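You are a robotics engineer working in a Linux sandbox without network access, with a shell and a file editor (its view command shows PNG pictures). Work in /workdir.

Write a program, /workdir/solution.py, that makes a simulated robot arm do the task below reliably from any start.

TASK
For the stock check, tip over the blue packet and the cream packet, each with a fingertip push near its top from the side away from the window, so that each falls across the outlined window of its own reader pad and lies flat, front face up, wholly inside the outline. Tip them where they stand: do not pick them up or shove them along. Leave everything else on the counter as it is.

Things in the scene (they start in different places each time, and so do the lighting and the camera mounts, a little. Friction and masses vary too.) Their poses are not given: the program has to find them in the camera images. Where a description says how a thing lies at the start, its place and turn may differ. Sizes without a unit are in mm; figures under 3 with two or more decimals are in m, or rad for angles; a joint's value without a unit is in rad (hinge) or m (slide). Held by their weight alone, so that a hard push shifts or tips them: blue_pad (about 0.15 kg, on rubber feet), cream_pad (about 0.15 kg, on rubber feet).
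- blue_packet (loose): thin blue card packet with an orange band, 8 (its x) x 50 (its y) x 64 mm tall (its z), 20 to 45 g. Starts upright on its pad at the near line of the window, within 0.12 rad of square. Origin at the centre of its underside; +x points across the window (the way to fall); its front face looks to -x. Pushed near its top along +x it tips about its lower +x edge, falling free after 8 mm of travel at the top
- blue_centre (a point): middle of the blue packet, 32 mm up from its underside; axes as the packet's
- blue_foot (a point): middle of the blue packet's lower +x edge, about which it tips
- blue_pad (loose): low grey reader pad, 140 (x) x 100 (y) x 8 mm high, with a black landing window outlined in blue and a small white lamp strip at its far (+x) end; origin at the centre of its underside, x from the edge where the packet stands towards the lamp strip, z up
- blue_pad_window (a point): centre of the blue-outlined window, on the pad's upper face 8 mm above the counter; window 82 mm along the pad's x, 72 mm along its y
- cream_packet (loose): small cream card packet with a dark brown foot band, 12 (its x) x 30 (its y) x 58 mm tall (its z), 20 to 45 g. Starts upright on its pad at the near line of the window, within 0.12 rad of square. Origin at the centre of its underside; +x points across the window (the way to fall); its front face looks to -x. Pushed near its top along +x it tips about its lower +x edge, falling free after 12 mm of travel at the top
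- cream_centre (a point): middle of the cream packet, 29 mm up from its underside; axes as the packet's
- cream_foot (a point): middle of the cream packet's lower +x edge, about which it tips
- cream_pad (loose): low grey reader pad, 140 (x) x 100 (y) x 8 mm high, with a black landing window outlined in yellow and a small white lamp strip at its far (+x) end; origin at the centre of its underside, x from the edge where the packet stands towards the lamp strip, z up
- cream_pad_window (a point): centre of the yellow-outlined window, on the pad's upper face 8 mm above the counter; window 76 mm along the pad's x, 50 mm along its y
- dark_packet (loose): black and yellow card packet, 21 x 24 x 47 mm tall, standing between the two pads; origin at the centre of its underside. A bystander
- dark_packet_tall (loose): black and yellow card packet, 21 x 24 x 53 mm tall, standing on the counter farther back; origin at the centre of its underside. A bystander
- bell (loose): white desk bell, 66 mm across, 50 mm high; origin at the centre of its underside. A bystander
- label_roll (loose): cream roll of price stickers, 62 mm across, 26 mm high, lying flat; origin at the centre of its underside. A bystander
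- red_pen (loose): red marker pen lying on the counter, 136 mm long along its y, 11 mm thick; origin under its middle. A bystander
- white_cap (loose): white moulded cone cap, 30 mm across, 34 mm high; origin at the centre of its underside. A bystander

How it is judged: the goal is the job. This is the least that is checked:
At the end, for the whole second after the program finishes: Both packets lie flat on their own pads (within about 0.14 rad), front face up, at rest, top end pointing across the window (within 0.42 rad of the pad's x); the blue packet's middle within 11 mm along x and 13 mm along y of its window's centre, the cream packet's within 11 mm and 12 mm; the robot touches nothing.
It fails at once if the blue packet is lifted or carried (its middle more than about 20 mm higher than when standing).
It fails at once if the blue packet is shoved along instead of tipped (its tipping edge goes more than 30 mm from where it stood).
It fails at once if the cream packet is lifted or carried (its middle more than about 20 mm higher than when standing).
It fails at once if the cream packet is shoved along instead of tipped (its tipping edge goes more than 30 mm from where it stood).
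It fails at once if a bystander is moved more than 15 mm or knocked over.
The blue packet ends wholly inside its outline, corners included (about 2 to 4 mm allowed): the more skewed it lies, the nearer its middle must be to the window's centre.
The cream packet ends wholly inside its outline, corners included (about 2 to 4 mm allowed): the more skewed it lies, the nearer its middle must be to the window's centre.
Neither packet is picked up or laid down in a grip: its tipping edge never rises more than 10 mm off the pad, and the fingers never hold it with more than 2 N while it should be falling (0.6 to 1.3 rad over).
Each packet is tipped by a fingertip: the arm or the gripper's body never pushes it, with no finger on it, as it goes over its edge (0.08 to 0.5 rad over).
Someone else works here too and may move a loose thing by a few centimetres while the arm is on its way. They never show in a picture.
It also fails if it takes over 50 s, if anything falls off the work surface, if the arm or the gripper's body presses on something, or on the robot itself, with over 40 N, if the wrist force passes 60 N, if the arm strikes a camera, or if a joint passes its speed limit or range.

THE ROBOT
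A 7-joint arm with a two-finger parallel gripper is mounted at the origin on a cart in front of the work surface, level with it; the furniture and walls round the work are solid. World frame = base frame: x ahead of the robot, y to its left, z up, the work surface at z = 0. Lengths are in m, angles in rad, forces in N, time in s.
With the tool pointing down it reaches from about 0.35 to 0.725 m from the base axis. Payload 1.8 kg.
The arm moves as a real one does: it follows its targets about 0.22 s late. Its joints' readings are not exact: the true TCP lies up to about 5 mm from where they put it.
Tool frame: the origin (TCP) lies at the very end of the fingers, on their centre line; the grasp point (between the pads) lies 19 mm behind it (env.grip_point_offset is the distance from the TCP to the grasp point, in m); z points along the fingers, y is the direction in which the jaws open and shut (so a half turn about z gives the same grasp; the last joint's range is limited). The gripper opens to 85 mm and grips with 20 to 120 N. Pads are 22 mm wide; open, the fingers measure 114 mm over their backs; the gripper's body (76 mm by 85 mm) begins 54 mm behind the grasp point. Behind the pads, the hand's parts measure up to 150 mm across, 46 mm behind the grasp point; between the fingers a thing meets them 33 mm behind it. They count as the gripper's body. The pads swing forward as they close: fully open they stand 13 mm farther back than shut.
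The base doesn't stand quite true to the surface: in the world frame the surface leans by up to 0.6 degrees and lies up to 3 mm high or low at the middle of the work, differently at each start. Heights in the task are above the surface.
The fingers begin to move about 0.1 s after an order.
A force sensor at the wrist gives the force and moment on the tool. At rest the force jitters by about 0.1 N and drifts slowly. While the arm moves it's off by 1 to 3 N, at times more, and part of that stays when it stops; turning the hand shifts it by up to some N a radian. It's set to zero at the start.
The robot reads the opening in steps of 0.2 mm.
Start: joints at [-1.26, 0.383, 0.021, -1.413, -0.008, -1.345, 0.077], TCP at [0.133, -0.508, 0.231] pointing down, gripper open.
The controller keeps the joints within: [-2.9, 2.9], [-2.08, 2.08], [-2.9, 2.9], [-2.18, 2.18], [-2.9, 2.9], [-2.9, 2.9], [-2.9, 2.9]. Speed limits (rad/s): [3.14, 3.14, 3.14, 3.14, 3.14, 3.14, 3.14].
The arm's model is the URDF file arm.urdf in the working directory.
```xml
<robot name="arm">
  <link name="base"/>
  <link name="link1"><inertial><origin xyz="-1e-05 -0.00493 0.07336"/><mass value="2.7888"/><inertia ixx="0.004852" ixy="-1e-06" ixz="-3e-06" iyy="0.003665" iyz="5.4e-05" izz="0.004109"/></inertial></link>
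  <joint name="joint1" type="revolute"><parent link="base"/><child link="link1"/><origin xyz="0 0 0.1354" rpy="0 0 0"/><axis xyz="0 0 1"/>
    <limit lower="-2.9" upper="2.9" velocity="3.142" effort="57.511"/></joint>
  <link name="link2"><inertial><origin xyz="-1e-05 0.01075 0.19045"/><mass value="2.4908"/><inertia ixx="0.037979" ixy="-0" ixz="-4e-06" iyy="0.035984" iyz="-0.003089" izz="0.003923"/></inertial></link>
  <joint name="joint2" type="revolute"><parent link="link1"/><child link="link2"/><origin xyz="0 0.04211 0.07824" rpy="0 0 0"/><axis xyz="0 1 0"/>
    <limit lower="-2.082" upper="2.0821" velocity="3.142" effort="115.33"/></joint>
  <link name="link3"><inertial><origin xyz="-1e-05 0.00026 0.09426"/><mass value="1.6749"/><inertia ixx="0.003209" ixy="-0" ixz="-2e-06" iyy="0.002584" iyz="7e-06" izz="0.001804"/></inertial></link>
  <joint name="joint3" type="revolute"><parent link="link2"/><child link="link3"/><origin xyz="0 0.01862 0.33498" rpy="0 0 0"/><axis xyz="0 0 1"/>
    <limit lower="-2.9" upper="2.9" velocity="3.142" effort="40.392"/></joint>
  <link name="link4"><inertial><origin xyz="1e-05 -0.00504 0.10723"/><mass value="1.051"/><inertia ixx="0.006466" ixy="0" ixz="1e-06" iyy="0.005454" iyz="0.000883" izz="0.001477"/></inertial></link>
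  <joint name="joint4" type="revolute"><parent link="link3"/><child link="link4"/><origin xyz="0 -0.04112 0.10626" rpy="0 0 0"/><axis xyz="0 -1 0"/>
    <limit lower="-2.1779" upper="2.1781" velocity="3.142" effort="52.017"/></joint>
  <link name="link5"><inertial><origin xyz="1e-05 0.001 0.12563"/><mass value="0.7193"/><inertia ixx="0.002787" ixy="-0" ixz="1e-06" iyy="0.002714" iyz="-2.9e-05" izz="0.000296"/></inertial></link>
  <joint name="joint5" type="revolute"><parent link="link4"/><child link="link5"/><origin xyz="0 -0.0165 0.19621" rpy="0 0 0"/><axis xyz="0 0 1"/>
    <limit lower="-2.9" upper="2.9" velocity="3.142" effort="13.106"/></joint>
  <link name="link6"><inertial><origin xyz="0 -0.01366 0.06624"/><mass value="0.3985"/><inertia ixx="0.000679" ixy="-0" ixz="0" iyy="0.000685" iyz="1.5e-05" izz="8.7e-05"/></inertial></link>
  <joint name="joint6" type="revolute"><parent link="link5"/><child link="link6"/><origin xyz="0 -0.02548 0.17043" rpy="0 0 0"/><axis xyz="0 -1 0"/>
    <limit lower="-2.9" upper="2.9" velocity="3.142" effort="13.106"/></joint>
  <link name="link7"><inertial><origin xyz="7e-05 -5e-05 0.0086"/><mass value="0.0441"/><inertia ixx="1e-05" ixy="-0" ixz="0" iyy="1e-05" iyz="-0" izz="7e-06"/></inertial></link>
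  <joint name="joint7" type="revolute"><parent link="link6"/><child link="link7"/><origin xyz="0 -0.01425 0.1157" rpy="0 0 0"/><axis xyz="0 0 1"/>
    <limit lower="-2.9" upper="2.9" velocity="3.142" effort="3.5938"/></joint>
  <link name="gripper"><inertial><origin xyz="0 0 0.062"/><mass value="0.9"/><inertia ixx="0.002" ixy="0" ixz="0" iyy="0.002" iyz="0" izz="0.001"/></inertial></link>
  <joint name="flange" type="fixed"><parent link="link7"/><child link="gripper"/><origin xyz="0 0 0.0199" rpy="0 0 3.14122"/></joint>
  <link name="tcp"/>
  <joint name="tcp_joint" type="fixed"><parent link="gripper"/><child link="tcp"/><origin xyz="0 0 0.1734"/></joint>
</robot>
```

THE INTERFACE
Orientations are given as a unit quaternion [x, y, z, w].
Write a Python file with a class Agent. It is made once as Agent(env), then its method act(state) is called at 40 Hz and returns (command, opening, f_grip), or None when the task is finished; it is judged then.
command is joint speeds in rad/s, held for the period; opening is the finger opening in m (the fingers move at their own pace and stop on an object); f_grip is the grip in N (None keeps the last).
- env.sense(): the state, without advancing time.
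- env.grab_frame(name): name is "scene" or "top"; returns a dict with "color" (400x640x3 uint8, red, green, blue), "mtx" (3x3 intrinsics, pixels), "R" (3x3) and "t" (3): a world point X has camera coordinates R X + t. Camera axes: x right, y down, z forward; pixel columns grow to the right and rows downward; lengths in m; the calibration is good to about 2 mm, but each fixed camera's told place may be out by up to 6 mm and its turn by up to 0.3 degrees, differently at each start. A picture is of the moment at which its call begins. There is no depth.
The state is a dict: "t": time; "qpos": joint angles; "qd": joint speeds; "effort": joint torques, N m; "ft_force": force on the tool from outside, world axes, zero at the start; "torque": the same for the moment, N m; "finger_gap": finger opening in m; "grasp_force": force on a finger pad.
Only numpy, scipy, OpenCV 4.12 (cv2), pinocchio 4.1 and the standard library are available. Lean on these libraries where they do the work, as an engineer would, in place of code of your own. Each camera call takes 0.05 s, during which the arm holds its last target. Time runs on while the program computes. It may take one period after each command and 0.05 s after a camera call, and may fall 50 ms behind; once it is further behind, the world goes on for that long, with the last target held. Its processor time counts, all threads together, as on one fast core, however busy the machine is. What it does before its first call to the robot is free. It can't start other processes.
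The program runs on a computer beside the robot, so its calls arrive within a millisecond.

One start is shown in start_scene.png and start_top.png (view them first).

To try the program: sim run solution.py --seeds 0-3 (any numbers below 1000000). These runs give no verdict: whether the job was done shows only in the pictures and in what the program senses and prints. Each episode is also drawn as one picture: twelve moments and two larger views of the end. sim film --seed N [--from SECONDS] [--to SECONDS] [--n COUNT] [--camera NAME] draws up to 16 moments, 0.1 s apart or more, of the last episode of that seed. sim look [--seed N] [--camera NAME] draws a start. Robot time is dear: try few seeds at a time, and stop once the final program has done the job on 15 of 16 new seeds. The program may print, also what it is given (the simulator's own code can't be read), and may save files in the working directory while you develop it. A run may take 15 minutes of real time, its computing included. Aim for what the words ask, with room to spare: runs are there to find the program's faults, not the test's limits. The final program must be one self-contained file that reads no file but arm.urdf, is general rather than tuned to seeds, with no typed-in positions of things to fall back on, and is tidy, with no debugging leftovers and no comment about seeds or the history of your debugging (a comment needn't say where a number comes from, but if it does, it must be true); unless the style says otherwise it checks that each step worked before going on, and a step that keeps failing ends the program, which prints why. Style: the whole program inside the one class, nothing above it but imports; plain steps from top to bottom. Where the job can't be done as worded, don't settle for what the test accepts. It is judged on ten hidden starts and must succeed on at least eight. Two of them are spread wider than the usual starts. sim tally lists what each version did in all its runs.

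View /workdir/start_scene.png

View /workdir/start_top.png

```bash
cd /workdir; ls -la; sim --help; cat arm.urdf | head -5; nproc
```

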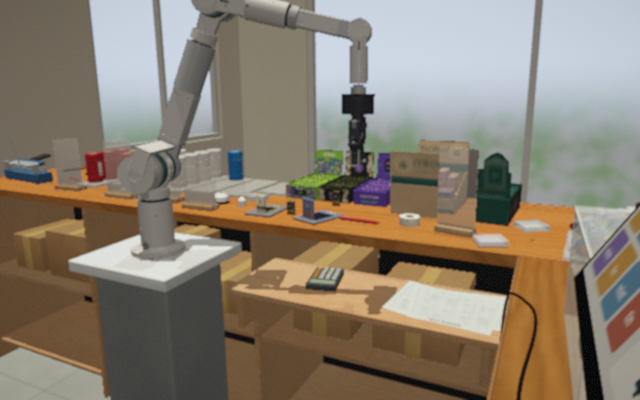

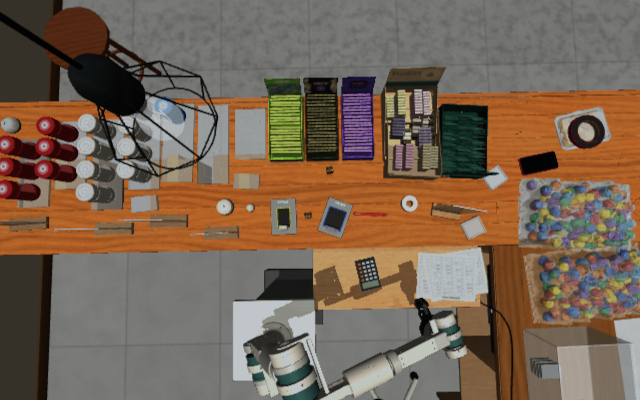

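```text
total 688
drwxr-xr-x  3 agent agent   4096 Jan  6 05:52 .
drwxr-xr-x 23 root  root    4096 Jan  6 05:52 ..
-rw-r--r--  1 agent agent   3451 Jan  1  1970 arm.urdf
drwxr-xr-x  2 agent agent   4096 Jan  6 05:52 pics
-rw-r--r--  1 agent agent 333447 Jan  1  1970 start_scene.png
-rw-r--r--  1 agent agent 348703 Jan  1  1970 start_top.png
usage: sim [-h] {run,look,film,tally} ...

positional arguments:
  {run,look,film,tally}

options:
  -h, --help            show this help message and exit
<robot name="arm">
  <link name="base"/>
  <link name="link1"><inertial><origin xyz="-1e-05 -0.00493 0.07336"/><mass value="2.7888"/><inertia ixx="0.004852" ixy="-1e-06" ixz="-3e-06" iyy="0.003665" iyz="5.4e-05" izz="0.004109"/></inertial></link>
  <joint name="joint1" type="revolute"><parent link="base"/><child link="link1"/><origin xyz="0 0 0.1354" rpy="0 0 0"/><axis xyz="0 0 1"/>
    <limit lower="-2.9" upper="2.9" velocity="3.142" effort="57.511"/></joint>
4
```

```bash
cd /workdir; sim run --help; sim look --help; sim film --help; mkdir -p dev data
cat > dev/grab.py <<'E'
import numpy as np, pickle, time, os
class Agent:
    def __init__(s, env):
        s.env=env
    def act(s, st):
        fr={n:[s.env.grab_frame(n) for i in range(3)] for n in ("scene","top")}
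        k=len(os.listdir('data'))
        pickle.dump(fr,open(f'data/start_{k:02d}.pkl','wb'))
        np.set_printoptions(precision=4,suppress=True)
        print(k,st,[a for a in dir(s.env) if a[0]!='_'])
        for n in fr:
            f=fr[n][0]; print(n,f.keys(),f['mtx'],f['R'],-f['R'].T@f['t'])
        return None
E
sim run dev/grab.py --seeds 0-3; ls pics data
```

```text
usage: sim run [-h] [--seeds SEEDS] [--film] program

positional arguments:
  program

options:
  -h, --help     show this help message and exit
  --seeds SEEDS
  --film
usage: sim look [-h] [--seed SEED] [--camera CAMERA]

options:
  -h, --help       show this help message and exit
  --seed SEED
  --camera CAMERA
usage: sim film [-h] [--seed SEED] [--from START] [--to STOP] [--n N]
                [--camera CAMERA]

options:
  -h, --help       show this help message and exit
  --seed SEED
  --from START
  --to STOP
  --n N
  --camera CAMERA
seed 0: ran (1.6 s)
  peaks (forces smoothed over 0.04 s; joint_speed as a share of its limit): {'wrist_N': 0.05, 'joint_speed': 0.0}
  printed:
    2 {'t': 0.0, 'qpos': array([-1.2577,  0.3833,  0.0259, -1.4172,  0.004 , -1.3443,  0.0722]), 'qd': array([-0.0014, -0.0012, -0.0017, -0.0002, -0.0032,  0.0024,  0.0001]), 'effort': array([ -0.203 , -22.1868,  -0.7232,   7.3465,  -0.398 ,   0.0071,
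             0.0159]), 'ft_force': array([0., 0., 0.]), 'torque': array([-0.0014, -0.0009, -0.002 ]), 'grasp_force': 0.0, 'finger_gap': 0.085444} ['Unreachable', 'grab_frame', 'grip_point_offset', 'sense']
    scene dict_keys(['color', 'mtx', 'R', 't']) [[477.8483   0.     314.8486]
     [  0.     477.8483 193.1418]
     [  0.       0.       1.    ]] [[ 0.4269 -0.9036 -0.0368]
     [-0.2109 -0.0599 -0.9757]
     [ 0.8794  0.4242 -0.2161]] [-0.8812 -0.9056  0.3983]
    top dict_keys(['color', 'mtx', 'R', 't']) [[354.5679   0.     325.684 ]
     [  0.     354.5679 198.0471]
     [  0.       0.       1.    ]] [[ 0.0027 -1.     -0.0041]
     [-0.9987 -0.0025 -0.0499]
     [ 0.0499  0.0042 -0.9987]] [ 0.4657 -0.206   1.3727]
seed 1: ran (1.6 s)
  peaks (forces smoothed over 0.04 s; joint_speed as a share of its limit): {'wrist_N': 0.29, 'joint_speed': 0.01}
  printed:
    0 {'t': 0.0, 'qpos': array([-1.2622,  0.3891,  0.0258, -1.4139,  0.0041, -1.3423,  0.0769]), 'qd': array([-0.0032, -0.0017,  0.0001,  0.0013,  0.0113,  0.0026,  0.0009]), 'effort': array([  0.1912, -17.4145,  -0.596 ,  10.9032,  -0.3424,  -0.0598,
             0.0156]), 'ft_force': array([0., 0., 0.]), 'torque': array([ 0.002 , -0.0046,  0.0014]), 'grasp_force': 0.0, 'finger_gap': 0.085444} ['Unreachable', 'grab_frame', 'grip_point_offset', 'sense']
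    scene dict_keys(['color', 'mtx', 'R', 't']) [[477.8483   0.     314.8486]
     [  0.     477.8483 193.1418]
     [  0.       0.       1.    ]] [[ 0.4349 -0.9005 -0.0077]
     [-0.2072 -0.0918 -0.974 ]
     [ 0.8763  0.4251 -0.2265]] [-0.8617 -0.8847  0.4135]
    top dict_keys(['color', 'mtx', 'R', 't']) [[354.5679   0.     325.684 ]
     [  0.     354.5679 198.0471]
     [  0.       0.       1.    ]] [[-0.0193 -0.9998  0.0068]
     [-0.9997  0.0191 -0.0174]
     [ 0.0172 -0.0071 -0.9998]] [ 0.4765 -0.2083  1.3658]
seed 2: ran (1.6 s)
  peaks (forces smoothed over 0.04 s; joint_speed as a share of its limit): {'wrist_N': 0.8, 'joint_speed': 0.04}
  printed:
    3 {'t': 0.0, 'qpos': array([-1.2589,  0.3888,  0.0259, -1.4172,  0.0027, -1.3436,  0.0723]), 'qd': array([ 0.0225,  0.0014,  0.0014, -0.0001, -0.04  ,  0.0035,  0.0004]), 'effort': array([ -0.3852, -17.289 ,  -0.7898,   7.371 ,  -0.4119,  -0.1084,
            -0.0028]), 'ft_force': array([0., 0., 0.]), 'torque': array([ 0.0005,  0.0026, -0.0014]), 'grasp_force': 0.0, 'finger_gap': 0.085444} ['Unreachable', 'grab_frame', 'grip_point_offset', 'sense']
    scene dict_keys(['color', 'mtx', 'R', 't']) [[477.8483   0.     314.8486]
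     [  0.     477.8483 193.1418]
     [  0.       0.       1.    ]] [[ 0.434  -0.9009 -0.0031]
     [-0.198  -0.092  -0.9759]
     [ 0.8789  0.4242 -0.2184]] [-0.8866 -0.9065  0.3999]
    top dict_keys(['color', 'mtx', 'R', 't']) [[354.5679   0.     325.684 ]
     [  0.     354.5679 198.0471]
     [  0.       0.       1.    ]] [[-0.0294 -0.9995 -0.0113]
     [-0.9983  0.0299 -0.0493]
     [ 0.0496  0.0098 -0.9987]] [ 0.449  -0.2262  1.3936]
seed 3: ran (1.6 s)
  peaks (forces smoothed over 0.04 s; joint_speed as a share of its limit): {'wrist_N': 0.39, 'joint_speed': 0.01}
  printed:
    1 {'t': 0.0, 'qpos': array([-1.2571,  0.3833,  0.0257, -1.4138,  0.0036, -1.3452,  0.0806]), 'qd': array([-0.0013,  0.004 ,  0.0012, -0.0021,  0.0064, -0.0015, -0.0002]), 'effort': array([ -0.4426, -22.3777,  -0.9957,  10.7751,  -0.3849,  -0.0987,
             0.0192]), 'ft_force': array([0., 0., 0.]), 'torque': array([-0.0013, -0.0019, -0.0028]), 'grasp_force': 0.0, 'finger_gap': 0.085444} ['Unreachable', 'grab_frame', 'grip_point_offset', 'sense']
    scene dict_keys(['color', 'mtx', 'R', 't']) [[477.8483   0.     314.8486]
     [  0.     477.8483 193.1418]
     [  0.       0.       1.    ]] [[ 0.45   -0.8926  0.0281]
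     [-0.1738 -0.1184 -0.9776]
     [ 0.8759  0.4351 -0.2084]] [-0.8804 -0.8931  0.3938]
    top dict_keys(['color', 'mtx', 'R', 't']) [[354.5679   0.     325.684 ]
     [  0.     354.5679 198.0471]
     [  0.       0.       1.    ]] [[-0.0125 -0.9999 -0.0059]
     [-0.999   0.0127 -0.0433]
     [ 0.0434  0.0053 -0.999 ]] [ 0.4529 -0.221   1.3863]
4 run
data:
start_00.pkl
start_01.pkl
start_02.pkl
start_03.pkl

pics:
```

```bash
cd /workdir; cat > dev/zoom.py <<'E'
import pickle,cv2,numpy as np,sys
def crop(f,c,hw,hh,s):
    p=f['mtx']@(f['R']@np.array(c)+f['t']);u,v=(p[:2]/p[2]).astype(int)
    return cv2.resize(f['color'][v-hh:v+hh,u-hw:u+hw,::-1],None,fx=s,fy=s,interpolation=cv2.INTER_NEAREST)
for n in('top','scene'):
    ims=[]
    for k in sys.argv[1:]:
        fr=pickle.load(open(f'data/start_{int(k):02d}.pkl','rb'))
        ims.append(crop(fr[n][0],[.46,-.14,.02],60,35,7))
        print(n,np.std(fr[n][0]['color'].astype(float)-fr[n][1]['color'])/1.414)
    cv2.imwrite(f'dev/z_{n}.png',np.vstack([np.hstack(ims[i:i+2]) for i in range(0,len(ims),2)]))
E
python3 dev/zoom.py 0 1 2 3
```

View /workdir/dev/z_top.png

View /workdir/dev/z_scene.png

```text
top 0.6514373308354479
top 0.7584645107344127
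top 0.5872781011422186
top 0.683383332761887
scene 1.2255215616924693
scene 1.3004152481285631
scene 1.1508100455340684
scene 1.380574107718586
```

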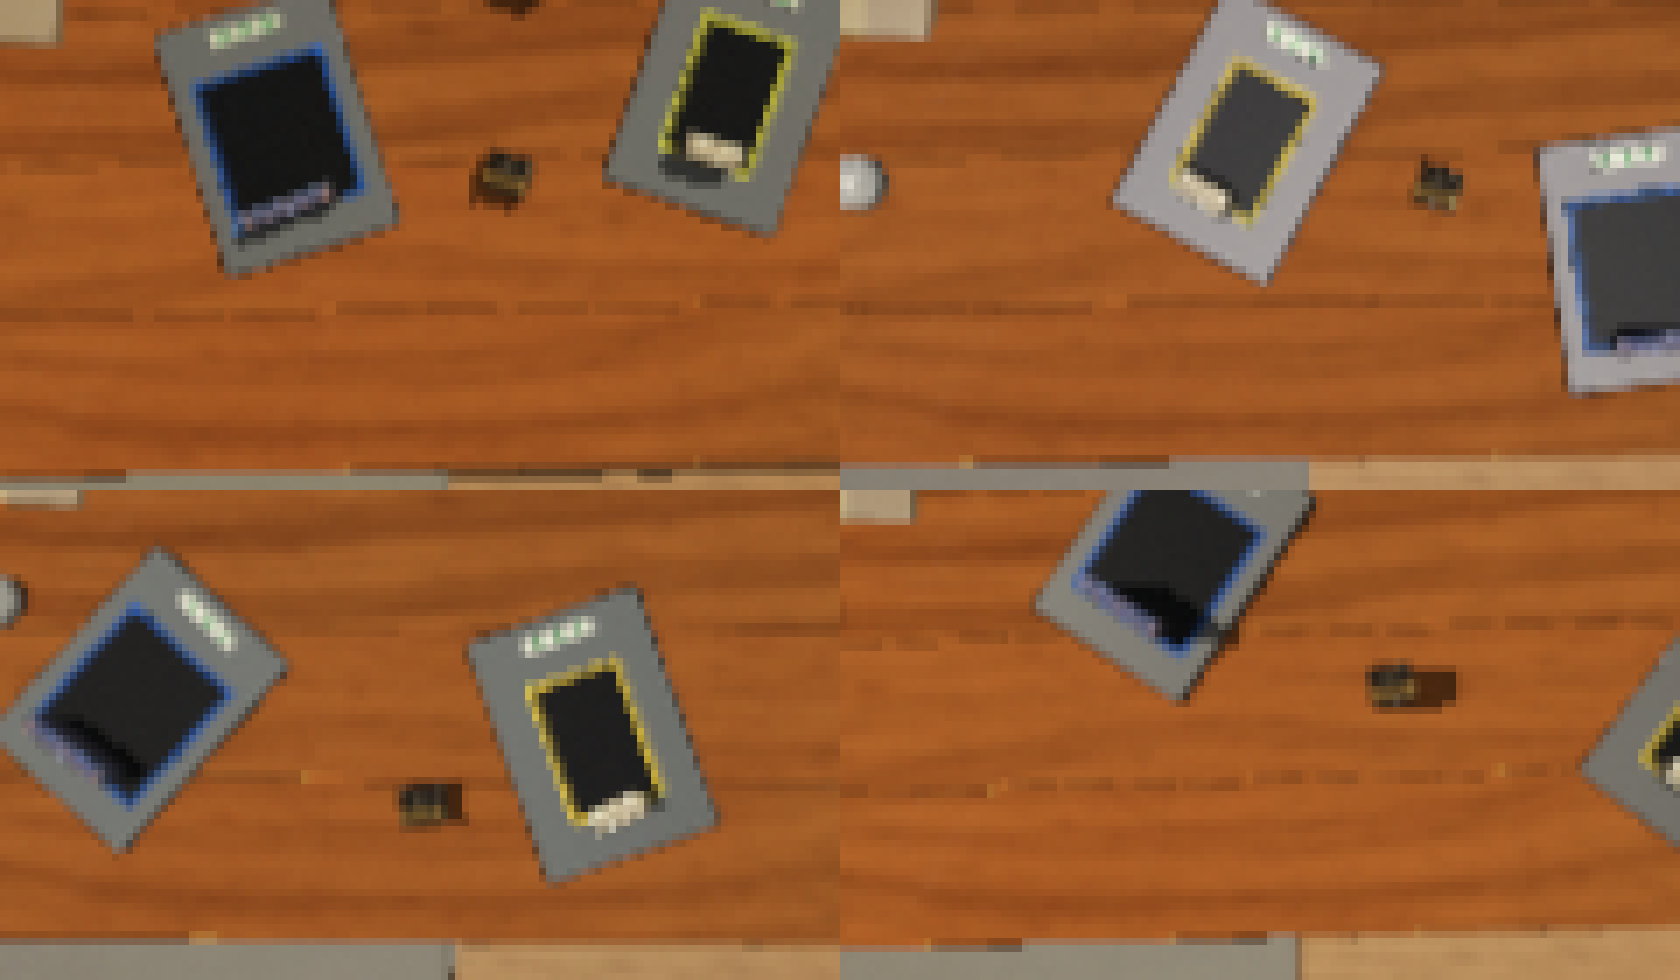

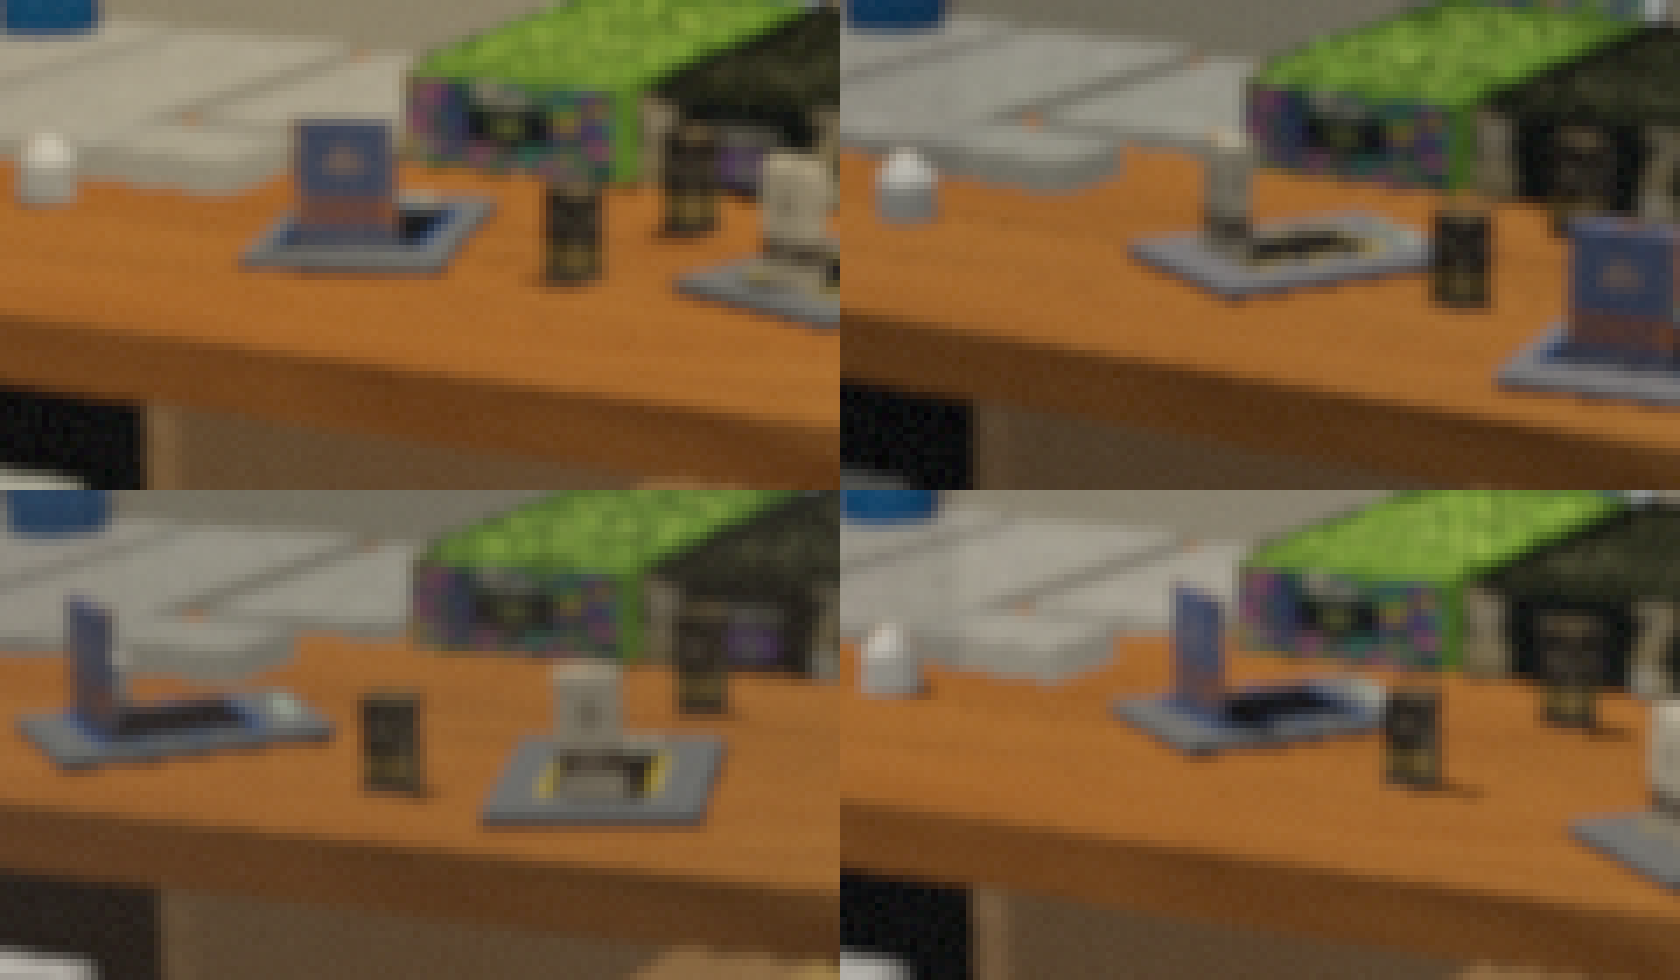

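```bash
cd /workdir; for s in 4 5 6 7 8 9 10 11 12 13 14 15; do sim look --seed $s --camera top; done; ls pics; sim look --seed 4 --camera foo
```

```text
picture: /workdir/pics/look_1.png
picture: /workdir/pics/look_2.png
picture: /workdir/pics/look_3.png
picture: /workdir/pics/look_4.png
picture: /workdir/pics/look_5.png
picture: /workdir/pics/look_6.png
picture: /workdir/pics/look_7.png
picture: /workdir/pics/look_8.png
picture: /workdir/pics/look_9.png
picture: /workdir/pics/look_10.png
picture: /workdir/pics/look_11.png
picture: /workdir/pics/look_12.png
look_1.png
look_10.png
look_11.png
look_12.png
look_2.png
look_3.png
look_4.png
look_5.png
look_6.png
look_7.png
look_8.png
look_9.png
refused: cameras: scene, top
```

```bash
cd /workdir; python3 -c "
import cv2,numpy as np
ims=[cv2.imread(f'pics/look_{i}.png') for i in range(1,13)];print(ims[0].shape)
ims=[cv2.resize(i[140:270,210:420],None,fx=2.7,fy=2.7,interpolation=cv2.INTER_CUBIC) for i in ims]
cv2.imwrite('dev/m.png',np.vstack([np.hstack(ims[i:i+3]) for i in range(0,12,3)]))"
```

View /workdir/dev/m.png

```text
(400, 640, 3)
```

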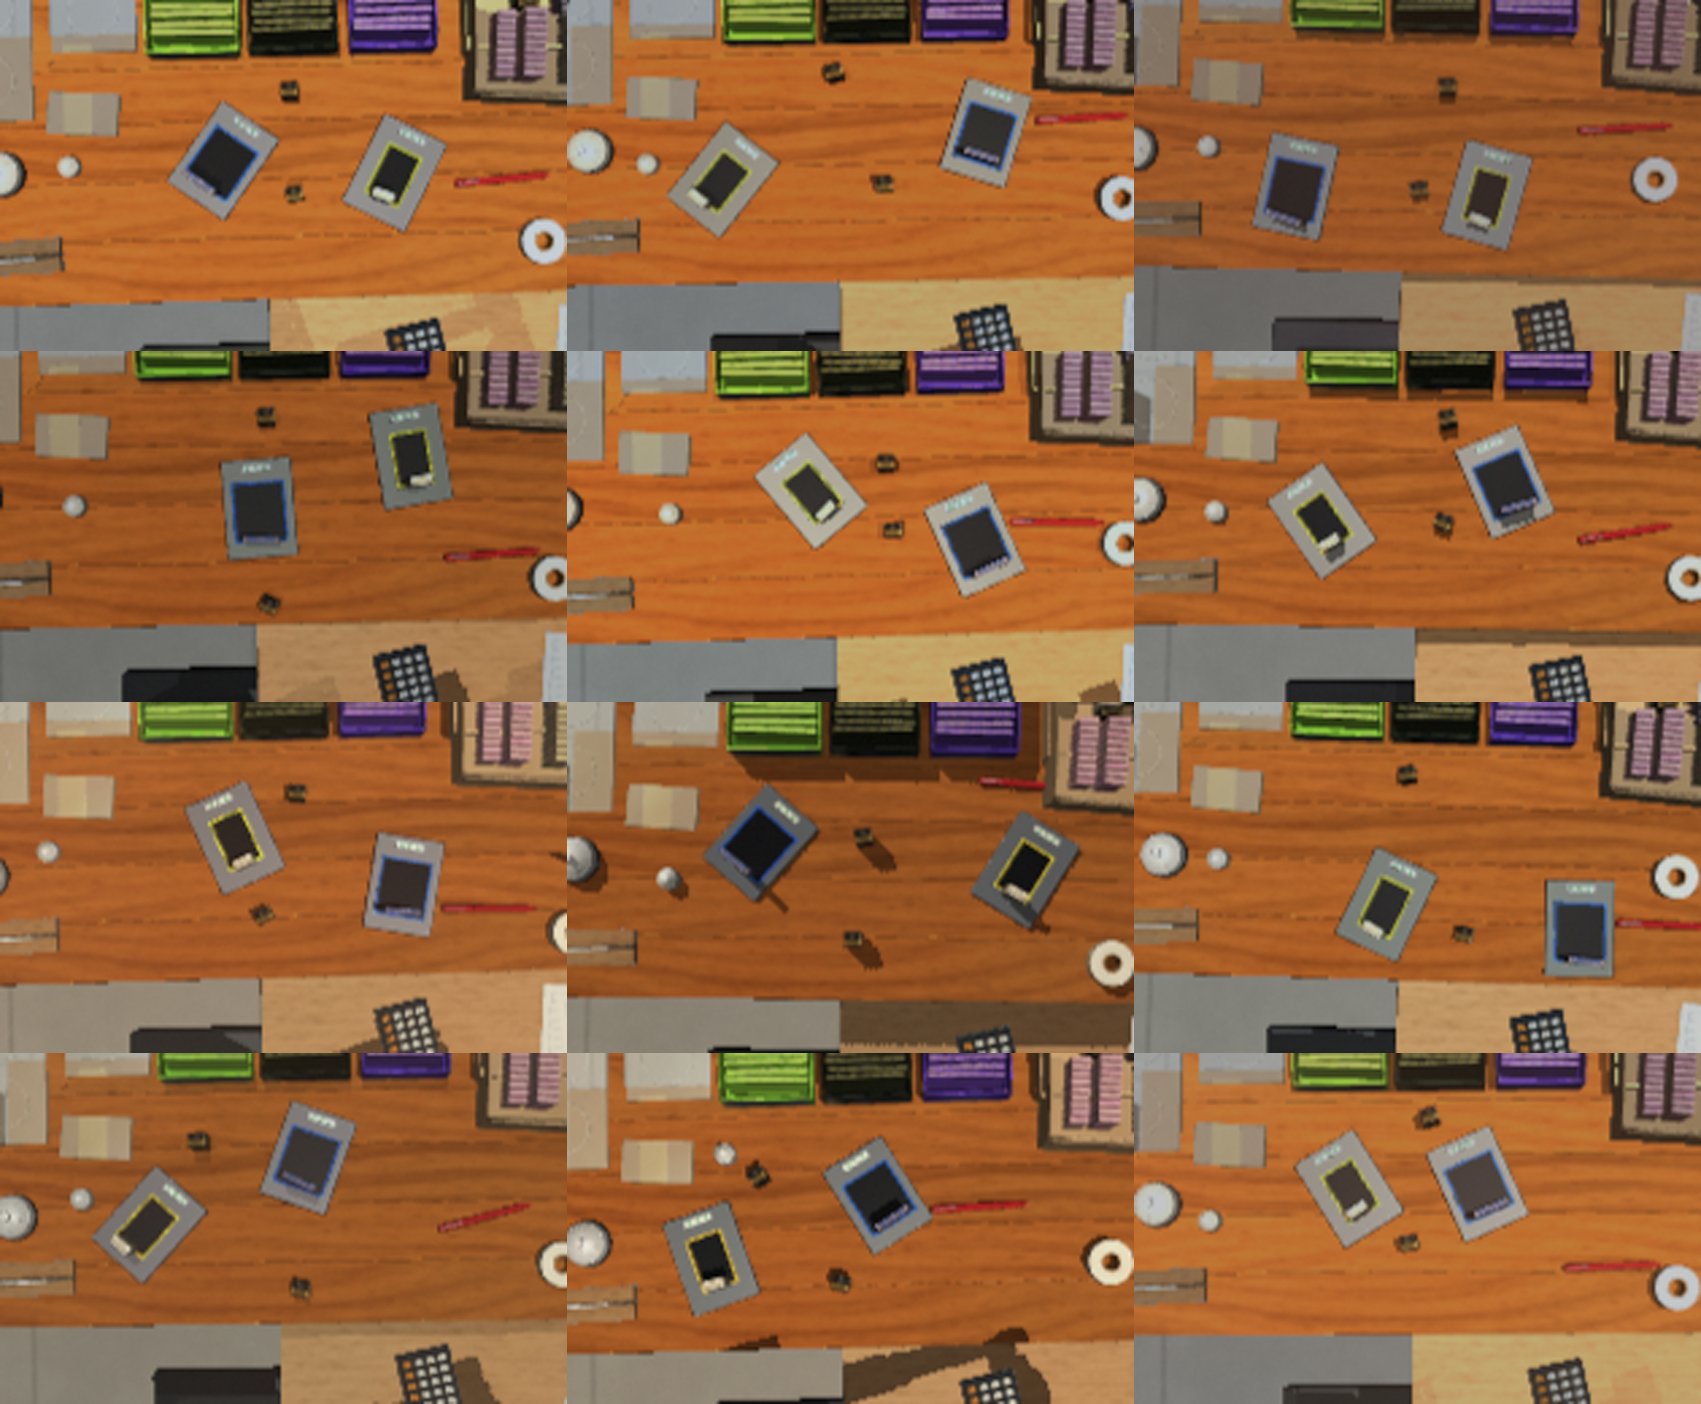

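```bash
cd /workdir; cat > dev/geom.py <<'E'
import pickle,cv2,numpy as np
from scipy.optimize import least_squares
np.set_printoptions(precision=1,suppress=True,linewidth=200)
def proj(f,X):
    p=(X@f['R'].T+f['t'])@f['mtx'].T; return p[...,:2]/p[...,2:]
def rect(f,pose,z,res,hx,hy):
    gx,gy=np.meshgrid(np.arange(hx,-hx-1e-9,-res),np.arange(hy,-hy-1e-9,-res),indexing='ij')
    c,s=np.cos(pose[2]),np.sin(pose[2])
    uv=proj(f,np.stack([pose[0]+c*gx-s*gy,pose[1]+s*gx+c*gy,0*gx+z],-1)).astype('f4')
    return cv2.remap(f['color'],uv,None,cv2.INTER_CUBIC)
def back(f,uv,z):
    C=-f['R'].T@f['t'];d=np.c_[uv,np.ones(len(uv))]@np.linalg.inv(f['mtx']).T@f['R'];return C+d*((z-C[2])/d[:,2:])
out=[]
for k in range(4):
    f=pickle.load(open(f'data/start_{k:02d}.pkl','rb'))['top'][0]
    im=rect(f,(.53,-.15,0),.008,.001,.16,.32).astype(float)
    m=((im[...,0]-im[...,2])<0.45*im[...,0]).astype('u1')
    m=cv2.morphologyEx(m,cv2.MORPH_CLOSE,np.ones((7,7)));m=cv2.morphologyEx(m,cv2.MORPH_OPEN,np.ones((21,21)))
    for c in cv2.findContours(m,cv2.RETR_EXTERNAL,cv2.CHAIN_APPROX_NONE)[0]:
        (u,v),(w,h),a=cv2.minAreaRect(c)
        if not(130<max(w,h)<160 and 90<min(w,h)<120):continue
        a=np.radians(a+(90 if w<h else 0)); d=np.array([-np.sin(a),-np.cos(a)]); d*=np.sign(d[0])
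        pose=(.69-v/1e3,.17-u/1e3,np.arctan2(d[1],d[0]));print(k,np.array(pose)*1e3,w,h)
        r=rect(f,pose,.008,.00025,.08,.055).copy()
        for x in range(-70,71,10): cv2.line(r,(0,320-4*x),(12 if x else 30,320-4*x),(255,255,255))
        for y in range(-50,51,10): cv2.line(r,(220-4*y,0),(220-4*y,12),(255,255,255))
        out.append(r[...,::-1])
while len(out)<8: out.append(out[0]*0)
cv2.imwrite('dev/m.png',np.vstack([np.hstack(out[:4]),np.hstack(out[4:8])]))
E
python3 dev/geom.py
```

View /workdir/dev/m.png

```text
0 [529.9 -59.1 287.3] 139.6460723876953 100.43531799316406
0 [ 547.4 -307.  -358.8] 99.25090026855469 139.39601135253906
1 [ 454.8 -345.8  118.5] 141.3116912841797 100.88286590576172
1 [ 526.6 -128.6 -503.6] 101.38275146484375 141.02783203125
2 [ 463.2 -228.9  335.3] 140.4722900390625 100.3250961303711
2 [ 482.2   20.4 -737.8] 100.90090942382812 141.05946350097656
3 [ 461.8 -394.2 -661. ] 100.51084899902344 140.5047149658203
3 [ 567.3  -91.1 -610.7] 101.17514038085938 140.66212463378906
```

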